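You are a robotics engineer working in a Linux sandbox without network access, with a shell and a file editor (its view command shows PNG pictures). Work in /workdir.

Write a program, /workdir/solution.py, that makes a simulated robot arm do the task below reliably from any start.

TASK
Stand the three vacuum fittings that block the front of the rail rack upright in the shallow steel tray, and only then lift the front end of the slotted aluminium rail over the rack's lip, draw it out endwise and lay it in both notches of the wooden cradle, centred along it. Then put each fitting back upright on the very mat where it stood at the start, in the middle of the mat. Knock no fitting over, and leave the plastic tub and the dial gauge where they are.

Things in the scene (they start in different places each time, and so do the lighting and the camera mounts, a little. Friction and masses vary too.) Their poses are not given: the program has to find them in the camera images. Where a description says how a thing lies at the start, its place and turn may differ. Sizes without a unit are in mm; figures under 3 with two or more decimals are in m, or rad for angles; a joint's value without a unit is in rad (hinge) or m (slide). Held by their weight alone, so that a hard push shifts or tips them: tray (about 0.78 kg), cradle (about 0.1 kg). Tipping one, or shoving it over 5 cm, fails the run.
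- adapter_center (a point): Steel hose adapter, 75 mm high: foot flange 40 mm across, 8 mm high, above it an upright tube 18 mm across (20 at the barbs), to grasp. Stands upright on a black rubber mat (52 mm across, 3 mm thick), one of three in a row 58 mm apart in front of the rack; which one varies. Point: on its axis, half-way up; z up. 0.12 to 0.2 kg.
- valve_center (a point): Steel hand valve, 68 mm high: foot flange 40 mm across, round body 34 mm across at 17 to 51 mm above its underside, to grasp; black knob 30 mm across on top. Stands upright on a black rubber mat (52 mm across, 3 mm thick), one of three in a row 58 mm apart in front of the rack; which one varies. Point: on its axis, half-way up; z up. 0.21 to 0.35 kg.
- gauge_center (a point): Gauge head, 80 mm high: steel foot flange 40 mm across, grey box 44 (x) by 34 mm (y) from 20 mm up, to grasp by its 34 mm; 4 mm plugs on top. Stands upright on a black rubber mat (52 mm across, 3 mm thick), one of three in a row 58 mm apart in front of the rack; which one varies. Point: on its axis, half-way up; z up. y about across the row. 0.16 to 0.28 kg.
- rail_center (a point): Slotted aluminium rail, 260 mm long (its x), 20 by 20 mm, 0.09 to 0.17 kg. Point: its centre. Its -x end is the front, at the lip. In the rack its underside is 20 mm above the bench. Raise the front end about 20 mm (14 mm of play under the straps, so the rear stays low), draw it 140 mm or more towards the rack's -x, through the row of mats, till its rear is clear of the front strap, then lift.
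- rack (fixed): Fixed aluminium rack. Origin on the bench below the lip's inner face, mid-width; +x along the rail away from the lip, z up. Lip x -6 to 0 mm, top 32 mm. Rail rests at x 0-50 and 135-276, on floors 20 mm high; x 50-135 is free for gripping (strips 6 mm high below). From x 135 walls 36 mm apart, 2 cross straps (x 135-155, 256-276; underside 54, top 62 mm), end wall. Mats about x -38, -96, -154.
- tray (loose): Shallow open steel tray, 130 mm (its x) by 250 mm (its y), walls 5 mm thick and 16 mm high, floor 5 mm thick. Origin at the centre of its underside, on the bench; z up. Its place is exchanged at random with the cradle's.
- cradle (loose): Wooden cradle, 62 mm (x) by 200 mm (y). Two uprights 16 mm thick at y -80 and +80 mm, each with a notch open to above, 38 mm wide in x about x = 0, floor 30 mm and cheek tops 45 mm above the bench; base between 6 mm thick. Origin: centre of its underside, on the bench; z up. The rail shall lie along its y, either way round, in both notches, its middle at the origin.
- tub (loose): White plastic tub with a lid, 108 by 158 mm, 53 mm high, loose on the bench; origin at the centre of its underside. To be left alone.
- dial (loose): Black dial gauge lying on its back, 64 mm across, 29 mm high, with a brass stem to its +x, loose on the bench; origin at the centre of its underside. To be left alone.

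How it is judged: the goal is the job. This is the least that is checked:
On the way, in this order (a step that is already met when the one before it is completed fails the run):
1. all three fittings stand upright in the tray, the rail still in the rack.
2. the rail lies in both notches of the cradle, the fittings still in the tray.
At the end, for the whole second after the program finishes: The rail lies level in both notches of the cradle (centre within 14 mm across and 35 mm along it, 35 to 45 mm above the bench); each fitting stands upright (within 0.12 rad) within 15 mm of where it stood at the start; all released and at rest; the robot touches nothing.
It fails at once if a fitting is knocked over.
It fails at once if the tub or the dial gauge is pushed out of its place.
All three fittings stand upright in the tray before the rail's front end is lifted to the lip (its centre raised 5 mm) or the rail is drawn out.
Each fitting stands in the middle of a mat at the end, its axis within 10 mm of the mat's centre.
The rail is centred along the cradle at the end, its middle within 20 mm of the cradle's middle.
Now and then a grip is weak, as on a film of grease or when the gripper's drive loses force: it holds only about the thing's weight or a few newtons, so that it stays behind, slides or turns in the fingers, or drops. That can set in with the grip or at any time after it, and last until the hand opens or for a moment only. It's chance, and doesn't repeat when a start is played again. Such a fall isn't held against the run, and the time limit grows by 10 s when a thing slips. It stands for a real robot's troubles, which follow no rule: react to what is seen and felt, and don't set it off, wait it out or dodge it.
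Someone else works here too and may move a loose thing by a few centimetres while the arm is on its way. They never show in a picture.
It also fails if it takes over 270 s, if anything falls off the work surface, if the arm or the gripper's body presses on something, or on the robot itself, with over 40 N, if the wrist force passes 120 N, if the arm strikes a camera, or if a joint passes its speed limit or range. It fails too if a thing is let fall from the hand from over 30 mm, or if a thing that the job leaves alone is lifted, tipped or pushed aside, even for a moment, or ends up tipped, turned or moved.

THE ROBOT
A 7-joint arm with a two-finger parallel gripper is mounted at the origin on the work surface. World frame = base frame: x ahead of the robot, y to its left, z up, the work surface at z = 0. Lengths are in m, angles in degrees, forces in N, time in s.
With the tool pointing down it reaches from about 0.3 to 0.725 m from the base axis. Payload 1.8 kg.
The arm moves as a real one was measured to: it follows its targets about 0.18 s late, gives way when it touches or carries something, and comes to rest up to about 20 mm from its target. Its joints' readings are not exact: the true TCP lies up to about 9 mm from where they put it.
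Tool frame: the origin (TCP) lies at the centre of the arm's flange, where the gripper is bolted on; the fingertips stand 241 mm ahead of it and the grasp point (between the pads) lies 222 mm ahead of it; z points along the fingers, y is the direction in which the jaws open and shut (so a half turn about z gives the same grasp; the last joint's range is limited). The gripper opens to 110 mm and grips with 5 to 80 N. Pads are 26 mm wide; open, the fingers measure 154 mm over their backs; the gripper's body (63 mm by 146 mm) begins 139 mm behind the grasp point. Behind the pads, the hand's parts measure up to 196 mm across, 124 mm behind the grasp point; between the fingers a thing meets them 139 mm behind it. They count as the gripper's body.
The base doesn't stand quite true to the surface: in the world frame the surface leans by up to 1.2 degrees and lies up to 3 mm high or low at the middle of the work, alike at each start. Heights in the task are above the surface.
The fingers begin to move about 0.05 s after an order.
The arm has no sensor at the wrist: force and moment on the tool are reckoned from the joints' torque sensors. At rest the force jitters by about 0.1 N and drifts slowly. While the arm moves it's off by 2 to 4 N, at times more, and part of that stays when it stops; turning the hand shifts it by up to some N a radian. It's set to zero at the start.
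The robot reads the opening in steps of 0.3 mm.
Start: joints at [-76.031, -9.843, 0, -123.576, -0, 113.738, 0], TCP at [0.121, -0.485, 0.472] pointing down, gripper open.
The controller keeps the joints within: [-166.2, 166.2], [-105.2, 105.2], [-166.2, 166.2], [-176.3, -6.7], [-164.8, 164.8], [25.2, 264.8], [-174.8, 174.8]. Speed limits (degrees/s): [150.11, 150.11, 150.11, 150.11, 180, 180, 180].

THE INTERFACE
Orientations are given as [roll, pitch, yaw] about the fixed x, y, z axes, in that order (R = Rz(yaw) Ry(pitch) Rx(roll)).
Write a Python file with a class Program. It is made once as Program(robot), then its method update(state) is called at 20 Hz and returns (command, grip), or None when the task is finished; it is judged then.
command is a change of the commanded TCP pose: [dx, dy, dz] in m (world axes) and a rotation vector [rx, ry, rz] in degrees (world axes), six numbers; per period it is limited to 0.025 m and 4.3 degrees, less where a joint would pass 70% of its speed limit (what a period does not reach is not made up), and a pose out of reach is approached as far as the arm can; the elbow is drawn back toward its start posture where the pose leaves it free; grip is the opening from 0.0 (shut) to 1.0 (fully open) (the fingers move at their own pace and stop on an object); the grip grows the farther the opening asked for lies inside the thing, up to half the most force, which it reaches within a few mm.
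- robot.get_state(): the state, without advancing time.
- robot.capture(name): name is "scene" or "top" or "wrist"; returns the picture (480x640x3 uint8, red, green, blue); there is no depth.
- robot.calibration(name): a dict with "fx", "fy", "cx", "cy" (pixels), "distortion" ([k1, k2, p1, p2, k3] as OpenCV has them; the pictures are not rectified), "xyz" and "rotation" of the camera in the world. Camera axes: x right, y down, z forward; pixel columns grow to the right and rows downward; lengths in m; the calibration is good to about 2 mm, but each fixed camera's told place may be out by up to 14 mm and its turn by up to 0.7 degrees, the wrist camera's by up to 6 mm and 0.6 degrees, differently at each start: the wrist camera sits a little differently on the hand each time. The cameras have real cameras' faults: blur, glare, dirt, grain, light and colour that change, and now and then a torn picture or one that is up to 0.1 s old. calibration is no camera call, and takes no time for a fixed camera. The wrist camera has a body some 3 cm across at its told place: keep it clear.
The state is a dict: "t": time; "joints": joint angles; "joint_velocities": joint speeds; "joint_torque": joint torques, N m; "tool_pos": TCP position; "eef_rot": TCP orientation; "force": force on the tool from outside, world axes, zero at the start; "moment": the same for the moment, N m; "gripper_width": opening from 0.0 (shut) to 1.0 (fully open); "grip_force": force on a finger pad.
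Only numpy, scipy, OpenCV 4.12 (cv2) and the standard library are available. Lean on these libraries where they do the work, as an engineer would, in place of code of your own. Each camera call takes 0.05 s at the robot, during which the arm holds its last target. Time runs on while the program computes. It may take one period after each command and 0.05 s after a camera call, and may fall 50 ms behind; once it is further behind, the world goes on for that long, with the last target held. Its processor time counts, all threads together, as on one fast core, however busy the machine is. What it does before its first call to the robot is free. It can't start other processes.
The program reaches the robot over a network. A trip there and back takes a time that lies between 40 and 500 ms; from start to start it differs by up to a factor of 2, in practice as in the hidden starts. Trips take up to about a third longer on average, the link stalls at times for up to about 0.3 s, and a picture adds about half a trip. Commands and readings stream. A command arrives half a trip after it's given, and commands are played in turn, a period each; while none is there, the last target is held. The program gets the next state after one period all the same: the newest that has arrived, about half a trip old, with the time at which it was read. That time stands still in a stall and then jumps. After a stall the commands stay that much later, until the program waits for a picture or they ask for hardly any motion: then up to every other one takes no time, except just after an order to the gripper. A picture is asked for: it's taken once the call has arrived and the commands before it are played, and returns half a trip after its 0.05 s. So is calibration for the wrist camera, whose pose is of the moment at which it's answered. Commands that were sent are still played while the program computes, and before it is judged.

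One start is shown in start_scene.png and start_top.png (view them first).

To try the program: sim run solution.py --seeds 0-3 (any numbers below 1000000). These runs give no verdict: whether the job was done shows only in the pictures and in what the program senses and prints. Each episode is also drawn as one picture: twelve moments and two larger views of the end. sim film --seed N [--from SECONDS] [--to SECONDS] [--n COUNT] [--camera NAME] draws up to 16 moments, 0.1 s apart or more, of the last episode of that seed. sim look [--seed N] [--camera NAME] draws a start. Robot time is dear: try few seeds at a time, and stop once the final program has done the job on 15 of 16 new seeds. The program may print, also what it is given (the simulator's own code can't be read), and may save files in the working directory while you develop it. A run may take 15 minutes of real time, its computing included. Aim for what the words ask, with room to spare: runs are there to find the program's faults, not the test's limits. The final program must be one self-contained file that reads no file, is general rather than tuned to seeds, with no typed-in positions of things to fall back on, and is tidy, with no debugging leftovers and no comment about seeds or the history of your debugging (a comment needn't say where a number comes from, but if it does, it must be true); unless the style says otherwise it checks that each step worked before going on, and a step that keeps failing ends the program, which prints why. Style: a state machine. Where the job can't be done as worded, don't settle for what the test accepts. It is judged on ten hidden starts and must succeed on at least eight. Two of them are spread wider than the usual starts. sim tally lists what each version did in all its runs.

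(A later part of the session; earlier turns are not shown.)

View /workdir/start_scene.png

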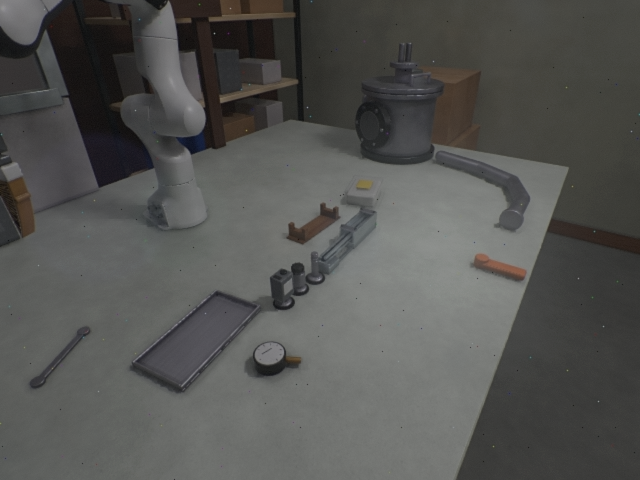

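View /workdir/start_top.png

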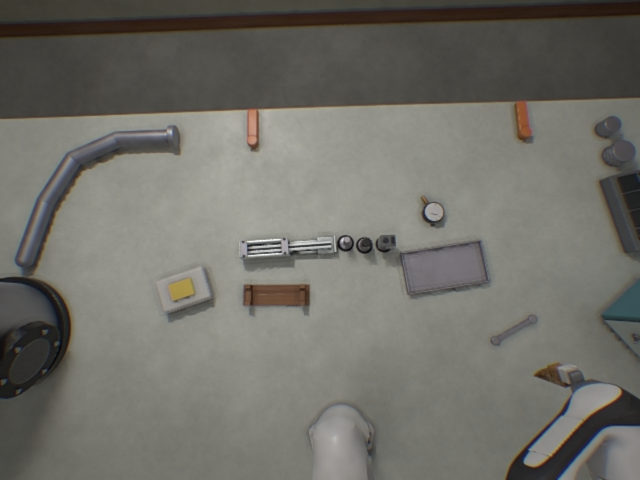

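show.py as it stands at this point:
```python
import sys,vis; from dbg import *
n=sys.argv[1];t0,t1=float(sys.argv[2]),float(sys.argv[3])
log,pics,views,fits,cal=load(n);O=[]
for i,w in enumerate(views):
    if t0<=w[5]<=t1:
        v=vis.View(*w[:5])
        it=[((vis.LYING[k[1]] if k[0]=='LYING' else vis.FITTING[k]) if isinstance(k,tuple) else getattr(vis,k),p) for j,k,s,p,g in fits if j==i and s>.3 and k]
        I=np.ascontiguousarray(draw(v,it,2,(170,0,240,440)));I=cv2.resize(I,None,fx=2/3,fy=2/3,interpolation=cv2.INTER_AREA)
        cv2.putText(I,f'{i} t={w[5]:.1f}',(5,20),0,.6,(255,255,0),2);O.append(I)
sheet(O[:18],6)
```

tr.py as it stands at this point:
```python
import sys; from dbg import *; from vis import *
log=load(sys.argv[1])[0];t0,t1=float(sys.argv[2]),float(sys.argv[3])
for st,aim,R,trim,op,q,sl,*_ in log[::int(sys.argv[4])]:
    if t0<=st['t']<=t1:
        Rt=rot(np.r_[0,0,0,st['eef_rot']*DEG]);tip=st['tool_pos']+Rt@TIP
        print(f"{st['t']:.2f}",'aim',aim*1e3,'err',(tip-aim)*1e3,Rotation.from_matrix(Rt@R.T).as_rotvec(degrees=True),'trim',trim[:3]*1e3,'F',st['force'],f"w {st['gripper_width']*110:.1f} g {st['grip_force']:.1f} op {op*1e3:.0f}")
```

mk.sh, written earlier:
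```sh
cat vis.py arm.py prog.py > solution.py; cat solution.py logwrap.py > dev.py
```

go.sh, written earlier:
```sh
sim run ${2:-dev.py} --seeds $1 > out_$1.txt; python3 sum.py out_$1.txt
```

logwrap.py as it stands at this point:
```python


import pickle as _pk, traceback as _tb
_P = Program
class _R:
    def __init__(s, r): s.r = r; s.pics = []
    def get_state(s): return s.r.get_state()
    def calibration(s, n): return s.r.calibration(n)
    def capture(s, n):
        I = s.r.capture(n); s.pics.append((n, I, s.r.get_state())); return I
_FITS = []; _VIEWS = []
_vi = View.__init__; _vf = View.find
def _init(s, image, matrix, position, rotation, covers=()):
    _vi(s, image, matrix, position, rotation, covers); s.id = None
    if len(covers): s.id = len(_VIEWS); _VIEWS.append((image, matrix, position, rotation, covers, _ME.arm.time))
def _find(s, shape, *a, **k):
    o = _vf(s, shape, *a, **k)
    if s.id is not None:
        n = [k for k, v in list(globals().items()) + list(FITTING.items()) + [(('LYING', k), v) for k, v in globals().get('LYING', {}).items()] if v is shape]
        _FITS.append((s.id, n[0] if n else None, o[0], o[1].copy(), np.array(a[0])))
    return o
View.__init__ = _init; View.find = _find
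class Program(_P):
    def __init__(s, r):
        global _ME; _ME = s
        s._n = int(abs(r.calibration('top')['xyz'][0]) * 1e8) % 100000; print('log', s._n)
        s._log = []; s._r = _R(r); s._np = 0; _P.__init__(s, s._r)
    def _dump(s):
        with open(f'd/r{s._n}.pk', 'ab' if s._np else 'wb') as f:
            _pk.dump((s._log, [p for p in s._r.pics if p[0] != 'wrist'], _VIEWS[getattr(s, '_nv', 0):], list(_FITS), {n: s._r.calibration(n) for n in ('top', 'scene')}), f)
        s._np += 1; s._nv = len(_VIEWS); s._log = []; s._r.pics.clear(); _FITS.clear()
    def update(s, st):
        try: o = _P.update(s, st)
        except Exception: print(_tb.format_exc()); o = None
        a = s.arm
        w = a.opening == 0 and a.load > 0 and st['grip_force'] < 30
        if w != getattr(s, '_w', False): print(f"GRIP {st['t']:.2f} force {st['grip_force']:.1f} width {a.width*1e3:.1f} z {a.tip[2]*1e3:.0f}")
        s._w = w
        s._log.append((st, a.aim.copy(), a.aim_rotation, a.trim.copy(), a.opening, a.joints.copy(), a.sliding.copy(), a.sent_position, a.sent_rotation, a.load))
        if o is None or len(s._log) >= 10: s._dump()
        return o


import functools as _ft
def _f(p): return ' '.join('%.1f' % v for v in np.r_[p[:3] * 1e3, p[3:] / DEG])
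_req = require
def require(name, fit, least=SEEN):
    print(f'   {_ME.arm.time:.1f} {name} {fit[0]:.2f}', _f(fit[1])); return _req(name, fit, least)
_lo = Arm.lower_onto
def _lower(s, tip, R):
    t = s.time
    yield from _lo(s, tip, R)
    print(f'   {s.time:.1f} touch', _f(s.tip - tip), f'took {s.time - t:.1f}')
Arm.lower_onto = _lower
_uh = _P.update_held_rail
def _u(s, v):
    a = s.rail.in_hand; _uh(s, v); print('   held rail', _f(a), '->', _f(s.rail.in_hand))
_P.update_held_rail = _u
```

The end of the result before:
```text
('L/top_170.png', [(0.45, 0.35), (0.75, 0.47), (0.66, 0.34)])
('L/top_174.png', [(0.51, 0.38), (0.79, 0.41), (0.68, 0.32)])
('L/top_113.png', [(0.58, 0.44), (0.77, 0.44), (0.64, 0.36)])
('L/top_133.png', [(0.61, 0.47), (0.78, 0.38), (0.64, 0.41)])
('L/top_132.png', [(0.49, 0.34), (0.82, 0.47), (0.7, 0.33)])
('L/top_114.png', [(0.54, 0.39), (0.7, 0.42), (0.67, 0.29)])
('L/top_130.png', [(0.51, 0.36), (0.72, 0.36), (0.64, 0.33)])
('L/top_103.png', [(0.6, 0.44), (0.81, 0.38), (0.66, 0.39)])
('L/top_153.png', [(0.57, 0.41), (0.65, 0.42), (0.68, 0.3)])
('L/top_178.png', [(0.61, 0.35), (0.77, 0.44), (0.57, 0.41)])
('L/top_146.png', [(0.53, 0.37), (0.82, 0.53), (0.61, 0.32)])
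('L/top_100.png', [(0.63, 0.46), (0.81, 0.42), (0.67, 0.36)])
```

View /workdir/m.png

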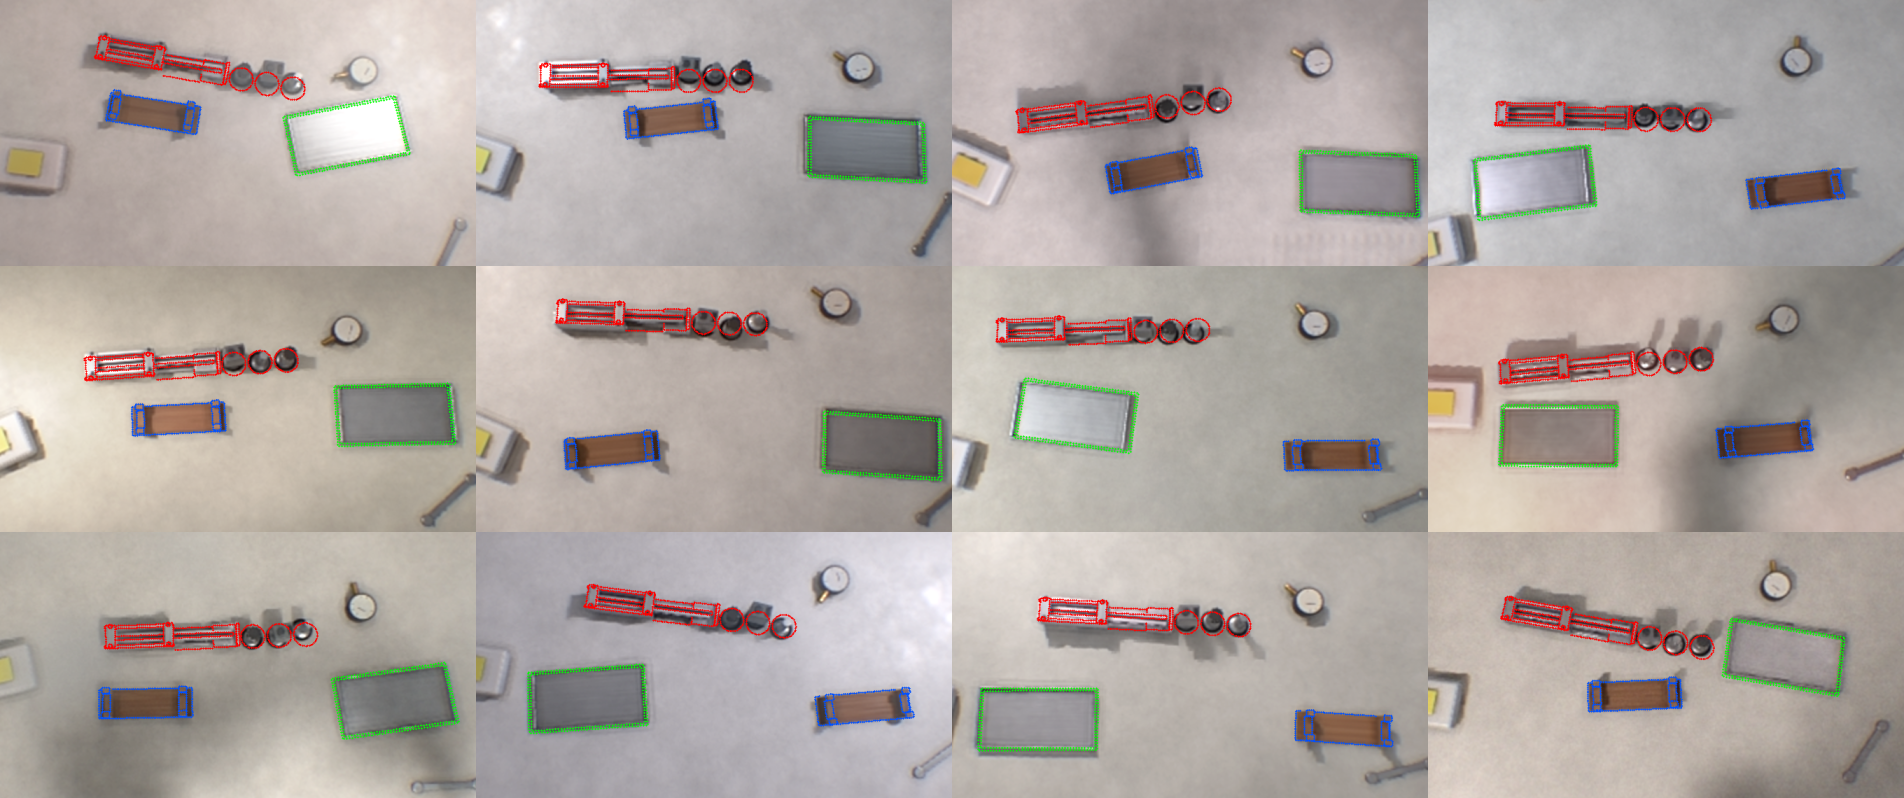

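```bash
cd /workdir; sed -i 's/Arm.lower_onto/Arm.touch_down/g' logwrap.py; sh mk.sh; cat dev.py inject.py > inj.py; python3 -c "import inj" && sh go.sh 5,6,8 inj.py
```

```text
seed 5: ran (37.33 s, 3.31 s of it while the program computed)
  : {'wrist_N': 8.37, 'joint_speed': 0.32}
    log 87805
    INJECT 21.6 ('valve', 'abs(y)>5 and z>100', 'drop')
    GRIP 21.94 force 15.8 width 31.8 z 128
    22.4 s, park_fitting (valve): it has slipped out of the hand
    GRIP 23.39 force 0.0 width 0.3 z 134
       26.0 upright valve 0.24 504.5 -346.8 7.7 0.0 0.0 87.5
    26.0 s, find_fitting (valve): cannot see the upright valve (score 0.24)
       27.9 upright valve 0.25 673.0 -313.7 2.7 0.0 0.0 87.5
    27.9 s, find_fitting (valve): cannot see the upright valve (score 0.25)
       30.1 upright valve 0.20 501.2 -341.7 7.7 0.0 0.0 87.5
    30.1 s, find_fitting (valve): cannot see the upright valve (score 0.20)
       31.9 upright valve 0.19 517.8 -303.9 7.7 0.0 0.0 87.5
    31.9 s, find_fitting (valve): cannot see the upright valve (score 0.19)
       33.8 upright valve 0.24 501.4 -342.6 7.7 0.0 0.0 87.5
    33.8 s, find_fitting (valve): cannot see the upright valve (score 0.24)
       35.7 upright valve 0.27 519.4 -299.8 7.7 0.0 0.0 87.5
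    35.7 s, find_fitting (valve): cannot see the upright valve (score 0.27)
    Giving up: find_fitting (valve) failed 6 times.
    minscore {'rack': 0.47, 'tray': 0.83, 'cradle': 0.67, 'gauge': 0.71, 'adapter': 0.82, 'valve': 0.62, 'mat': 0.97} touch [0.7]
seed 6: ran (155.69 s, 4.89 s of it while the program computed)
  : {'wrist_N': 9.18, 'joint_speed': 0.31}
    log 45608
    INJECT 75.6 ('rail', 'x<12', 'weak')
    GRIP 75.66 force 15.0 width 17.8 z 42
    75.7 s, draw_rail (rail): the grip has gone weak
    GRIP 77.37 force 15.0 width 17.8 z 38
       held rail -1.1 0.0 233.9 180.0 0.1 180.0 -> -2.1 -0.0 233.9 180.0 0.1 180.0
       held rail -2.1 -0.0 233.9 180.0 0.1 180.0 -> -3.1 -0.0 233.9 180.0 0.1 180.0
    INJECT 98.3 ('rail', 'x<-30 and z<70', 'weak')
    GRIP 98.32 force 15.0 width 17.8 z 61
    GRIP 100.28 force 15.0 width 17.8 z 34
    Done after 154.1 s.
    minscore {'rack': 0.68, 'tray': 0.69, 'cradle': 0.66, 'adapter': 0.42, 'valve': 0.57, 'gauge': 0.56, 'mat': 0.94, 'rail': 0.8} touch [-0.9, -0.9, -1.0, -1.4, 1.0, 0.7, 0.5]
    final [[1.4, 0.6], [0.7, -1.4], [2.4, 0.7]] rail [ 0.4 -2.4]
seed 8: ran (137.65 s, 3.51 s of it while the program computed)
  : {'wrist_N': 10.35, 'joint_speed': 0.3}; upsets: ['tray was moved 16 mm at 8.8 s']
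    log 62144
    INJECT 20.6 ('gauge', 'z>45', 'weak')
    GRIP 20.70 force 15.0 width 32.1 z 54
    GRIP 28.67 force 15.0 width 32.1 z 40
       held rail -22.4 0.0 234.3 180.0 0.1 180.0 -> -26.4 0.0 234.3 180.0 0.1 180.0
       held rail -26.4 0.0 234.3 180.0 0.1 180.0 -> -26.4 0.0 234.3 180.0 0.1 180.0
    Done after 136.0 s.
3 run
    minscore {'rack': 0.73, 'tray': 0.75, 'cradle': 0.67, 'adapter': 0.52, 'valve': 0.56, 'gauge': 0.57, 'mat': 0.96, 'rail': 0.9} touch [-1.0, -0.7, -1.2, -1.0, 0.9, 0.6, 0.1]
    final [[1.2, -1.9], [1.6, -1.5], [1.6, 0.1]] rail [2.2 0.1]
```

```bash
cd /workdir; sim film --seed 5 --from 21.8 --to 23.3 --n 16 --camera wrist; python3 show.py 45608 60 105; grep -A60 "seed 6:" out_5,6,8.txt | grep rail; ls -t pics | head -1 | xargs -I{} cp pics/{} m1.png
```

View /workdir/m1.png

View /workdir/m.png

```text
picture: /workdir/pics/part_2_5.png
       67.8 rail 0.89 593.2 144.5 32.5 0.0 0.0 86.2
    INJECT 75.6 ('rail', 'x<12', 'weak')
    75.7 s, draw_rail (rail): the grip has gone weak
       80.7 rail 0.86 588.2 34.2 27.5 0.0 0.0 85.2
       83.4 rail 0.80 594.9 35.3 27.5 0.0 0.0 87.2
       86.2 rail 0.90 591.4 44.8 41.9 0.0 4.2 86.4
       held rail -1.1 0.0 233.9 180.0 0.1 180.0 -> -2.1 -0.0 233.9 180.0 0.1 180.0
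       held rail -2.1 -0.0 233.9 180.0 0.1 180.0 -> -3.1 -0.0 233.9 180.0 0.1 180.0
    INJECT 98.3 ('rail', 'x<-30 and z<70', 'weak')
       103.7 rail 0.90 506.7 -300.5 40.2 0.0 0.0 84.5
```

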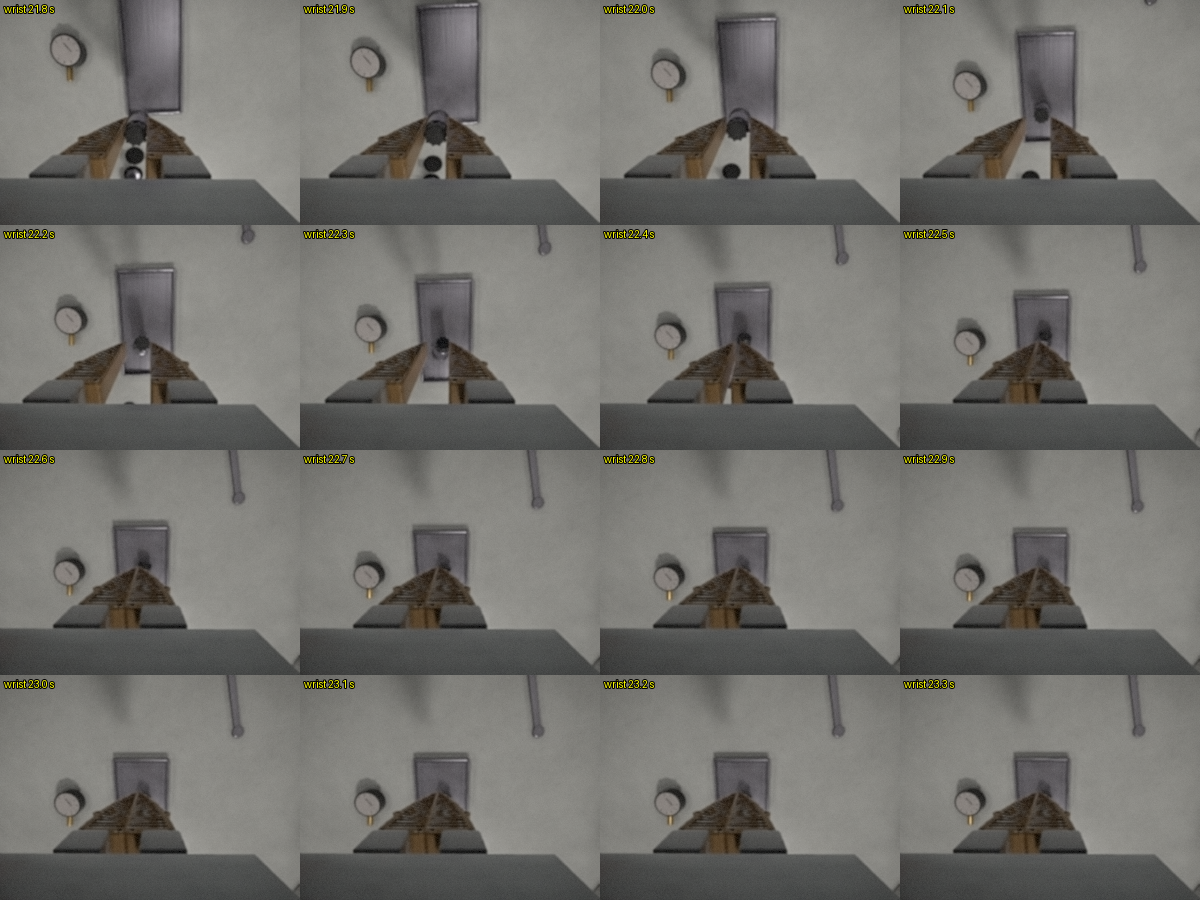

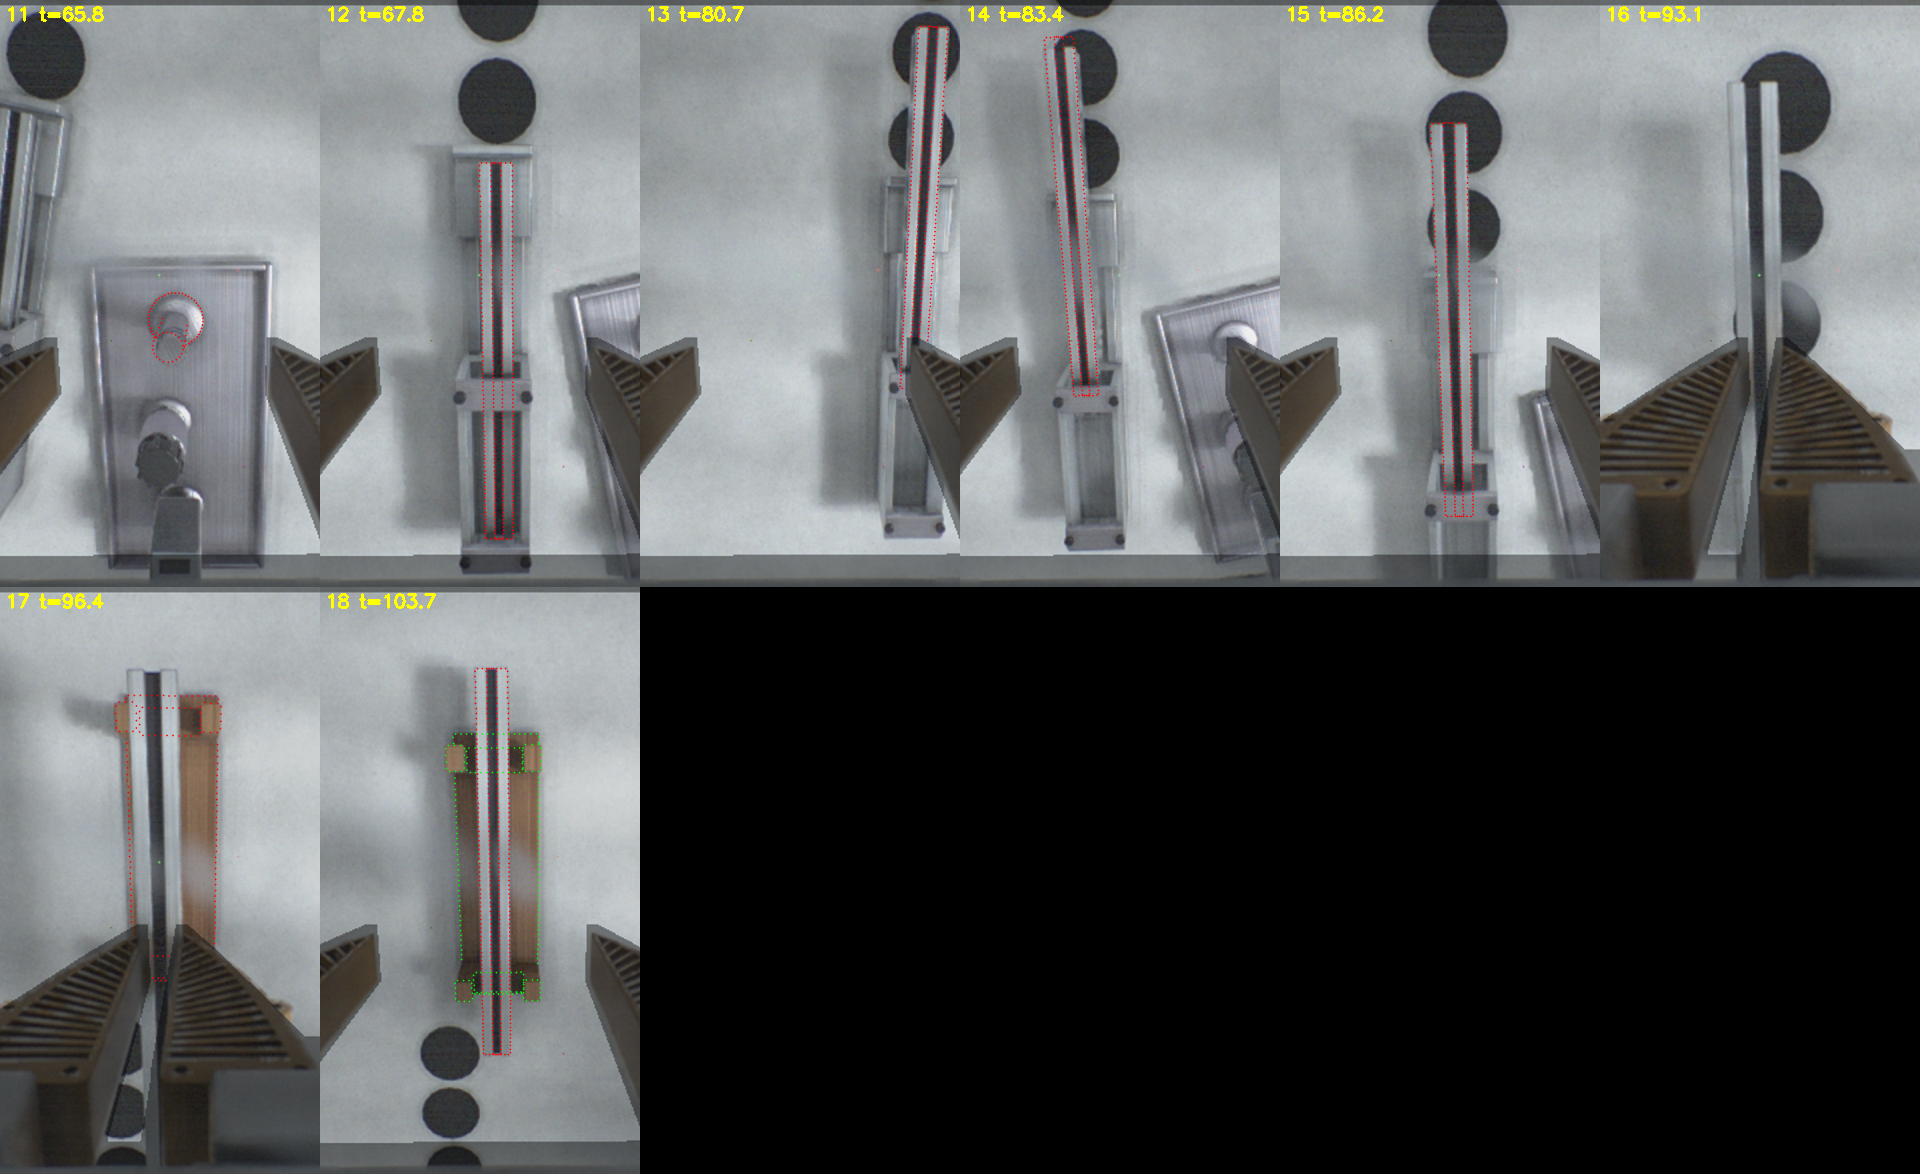

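```bash
cd /workdir; python3 show.py 87805 24 40; python3 tr.py 87805 21.6 23 2;  python3 tr.py 62144 19.8 21.5 2
```

View /workdir/m.png

```text
21.64 aim [ 524.5 -259.6  127.7] err [ 27.3 111.4  -0.6] [-0.1  0.1 -1.6] trim [0. 0. 0.] F [ 2.  -1.  -4.2] w 31.1 g 40.0 op 0
21.73 aim [ 519.3 -282.   127.7] err [ 26.9 114.4  -0.5] [-0.2  0.1 -1.7] trim [0. 0. 0.] F [ 2.2 -0.8 -3.8] w 31.1 g 40.0 op 0
21.83 aim [ 514.5 -302.7  127.7] err [ 24.  109.2  -0.1] [-0.3  0.1 -1.7] trim [0. 0. 0.] F [ 2.7  0.4 -3.4] w 31.1 g 40.0 op 0
21.94 aim [ 510.3 -321.   127.7] err [ 20.8 101.4   0.4] [-0.3  0.  -1.6] trim [0. 0. 0.] F [ 3.5 -1.2 -2.6] w 31.8 g 15.8 op 0
22.03 aim [ 506.7 -336.6  127.7] err [19.3 94.7  2.1] [-0.3 -0.1 -1.5] trim [0. 0. 0.] F [ 2.1 -2.  -0.1] w 37.9 g 0.0 op 0
22.12 aim [ 503.9 -349.   127.7] err [17.9 85.3  5.3] [-0.4 -0.4 -1.4] trim [0. 0. 0.] F [ 1.4  0.5 -0.5] w 38.9 g 0.0 op 0
22.24 aim [ 501.8 -357.8  127.7] err [14.2 68.4  8.1] [-0.4 -0.5 -1.2] trim [0. 0. 0.] F [2.2 0.7 0.1] w 38.9 g 0.0 op 0
22.34 aim [ 500.7 -362.9  127.7] err [10.5 53.6  8.9] [-0.5 -0.6 -1. ] trim [0. 0. 0.] F [ 2.  -2.   0.8] w 27.3 g 0.0 op 0
22.42 aim [ 500.3 -364.2  127.7] err [ 7.6 41.6  8.7] [-0.5 -0.5 -0.8] trim [0. 0. 0.] F [ 1.5 -0.6  1.5] w 6.8 g 0.0 op 0
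22.52 aim [ 500.3 -364.2  127.7] err [ 3.7 25.2  7.9] [-0.5 -0.5 -0.5] trim [0. 0. 0.] F [ 0.9 -1.2 -0. ] w 0.7 g 0.0 op 0
22.62 aim [ 500.3 -364.2  127.7] err [ 1.2 13.2  7.2] [-0.5 -0.4 -0.4] trim [0. 0. 0.] F [ 1.9 -0.5  0.7] w 0.3 g 0.0 op 0
22.74 aim [ 500.3 -364.2  127.7] err [-0.3  3.8  6.7] [-0.5 -0.4 -0.2] trim [0. 0. 0.] F [ 1.7 -0.1 -0.3] w 0.3 g 0.0 op 0
22.84 aim [ 500.3 -364.2  127.7] err [-0.6 -0.5  6.4] [-0.5 -0.4 -0.1] trim [0. 0. 0.] F [ 1.9 -0.9 -0.3] w 0.3 g 0.0 op 0
22.94 aim [ 500.3 -364.2  127.7] err [ 0.  -1.5  6.3] [-0.5 -0.3 -0.1] trim [0. 0. 0.] F [ 1.9 -1.6 -0.8] w 0.3 g 0.0 op 0
19.81 aim [ 518.4 -140.    37. ] err [ 0.1  0.4 -0.9] [-0.1  0.   0.1] trim [0. 0. 0.] F [-2.8  4.4  1. ] w 32.1 g 39.9 op 0
19.91 aim [ 518.4 -140.    39.3] err [ 0.1  0.4 -3.1] [-0.1  0.   0.1] trim [0. 0. 0.] F [-3.4  4.2  1.2] w 32.1 g 39.9 op 0
19.98 aim [ 518.4 -140.    45.8] err [ 0.1  0.4 -9.7] [-0.1  0.   0.1] trim [0. 0. 0.] F [-3.2  4.4  1.2] w 32.1 g 39.9 op 0
20.08 aim [ 518.4 -140.    56.1] err [  0.1   0.4 -20. ] [-0.1  0.   0. ] trim [0. 0. 0.] F [-3.6  4.4  1.5] w 32.1 g 39.9 op 0
20.21 aim [ 518.4 -140.    69.2] err [  0.1   0.4 -33. ] [-0.1  0.   0. ] trim [0. 0. 0.] F [-3.4  4.4  1.8] w 32.1 g 39.9 op 0
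20.31 aim [ 518.4 -140.    83.8] err [  0.1   0.4 -47.6] [-0.  0.  0.] trim [0. 0. 0.] F [-2.9  3.8 -0. ] w 32.1 g 39.9 op 0
20.41 aim [ 518.4 -140.    98.7] err [  0.2   0.4 -62.2] [-0. -0.  0.] trim [0. 0. 0.] F [-2.8  3.2 -3.1] w 32.1 g 39.9 op 0
20.50 aim [ 518.4 -140.   112.4] err [  0.1   0.9 -74.2] [0.  0.1 0. ] trim [0. 0. 0.] F [-3.7  2.9 -2.7] w 32.1 g 39.9 op 0
20.61 aim [ 518.4 -140.   123.8] err [  0.7   1.2 -79.2] [0.1 0.2 0. ] trim [0. 0. 0.] F [-2.1  5.5 -4.3] w 32.1 g 39.9 op 0
20.70 aim [ 515.8 -137.4  131.8] err [  4.3  -1.4 -77.9] [ 0.1  0.3 -0.6] trim [0. 0. 0.] F [-1.2  4.7 -3.4] w 32.1 g 15.0 op 0
20.81 aim [ 508.7 -130.4  135.7] err [ 12.3  -8.6 -66.8] [ 0.1  0.3 -2.3] trim [0. 0. 0.] F [-2.1  4.  -2.8] w 32.1 g 15.0 op 0
20.90 aim [ 498.3 -120.   136. ] err [ 23.1 -19.1 -52.5] [ 0.1  0.2 -4.9] trim [0. 0. 0.] F [-0.3  4.7 -2.1] w 32.1 g 15.0 op 0
21.00 aim [ 486.1 -107.8  136. ] err [ 35.3 -31.4 -36.2] [ 0.1  0.1 -7.8] trim [0. 0. 0.] F [-2.1  2.8 -1.9] w 32.1 g 15.0 op 0
21.11 aim [474.  -95.7 136. ] err [ 47.2 -43.4 -20.1] [  0.1  -0.  -10.8] trim [0. 0. 0.] F [-1.7  3.4 -0.9] w 32.1 g 15.0 op 0
21.22 aim [463.8 -85.1 136. ] err [ 56.4 -53.2  -7.6] [  0.1  -0.1 -13.1] trim [0. 0. 0.] F [-2.   2.9 -2.7] w 32.1 g 15.0 op 0
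21.29 aim [456.5 -74.5 136. ] err [ 61.8 -61.3  -1.7] [  0.   -0.1 -14. ] trim [0. 0. 0.] F [-0.7  3.3 -1. ] w 32.1 g 15.0 op 0
21.42 aim [453.1 -64.4 136. ] err [ 59.7 -62.9   2.4] [  0.1  -0.3 -12.3] trim [0. 0. 0.] F [-0.4  3.9 -2.6] w 32.1 g 15.0 op 0
21.49 aim [451.6 -52.7 136. ] err [ 54.1 -66.9   2. ] [  0.1  -0.1 -10.5] trim [0. 0. 0.] F [ 0.2  2.5 -2.6] w 32.1 g 15.0 op 0
```

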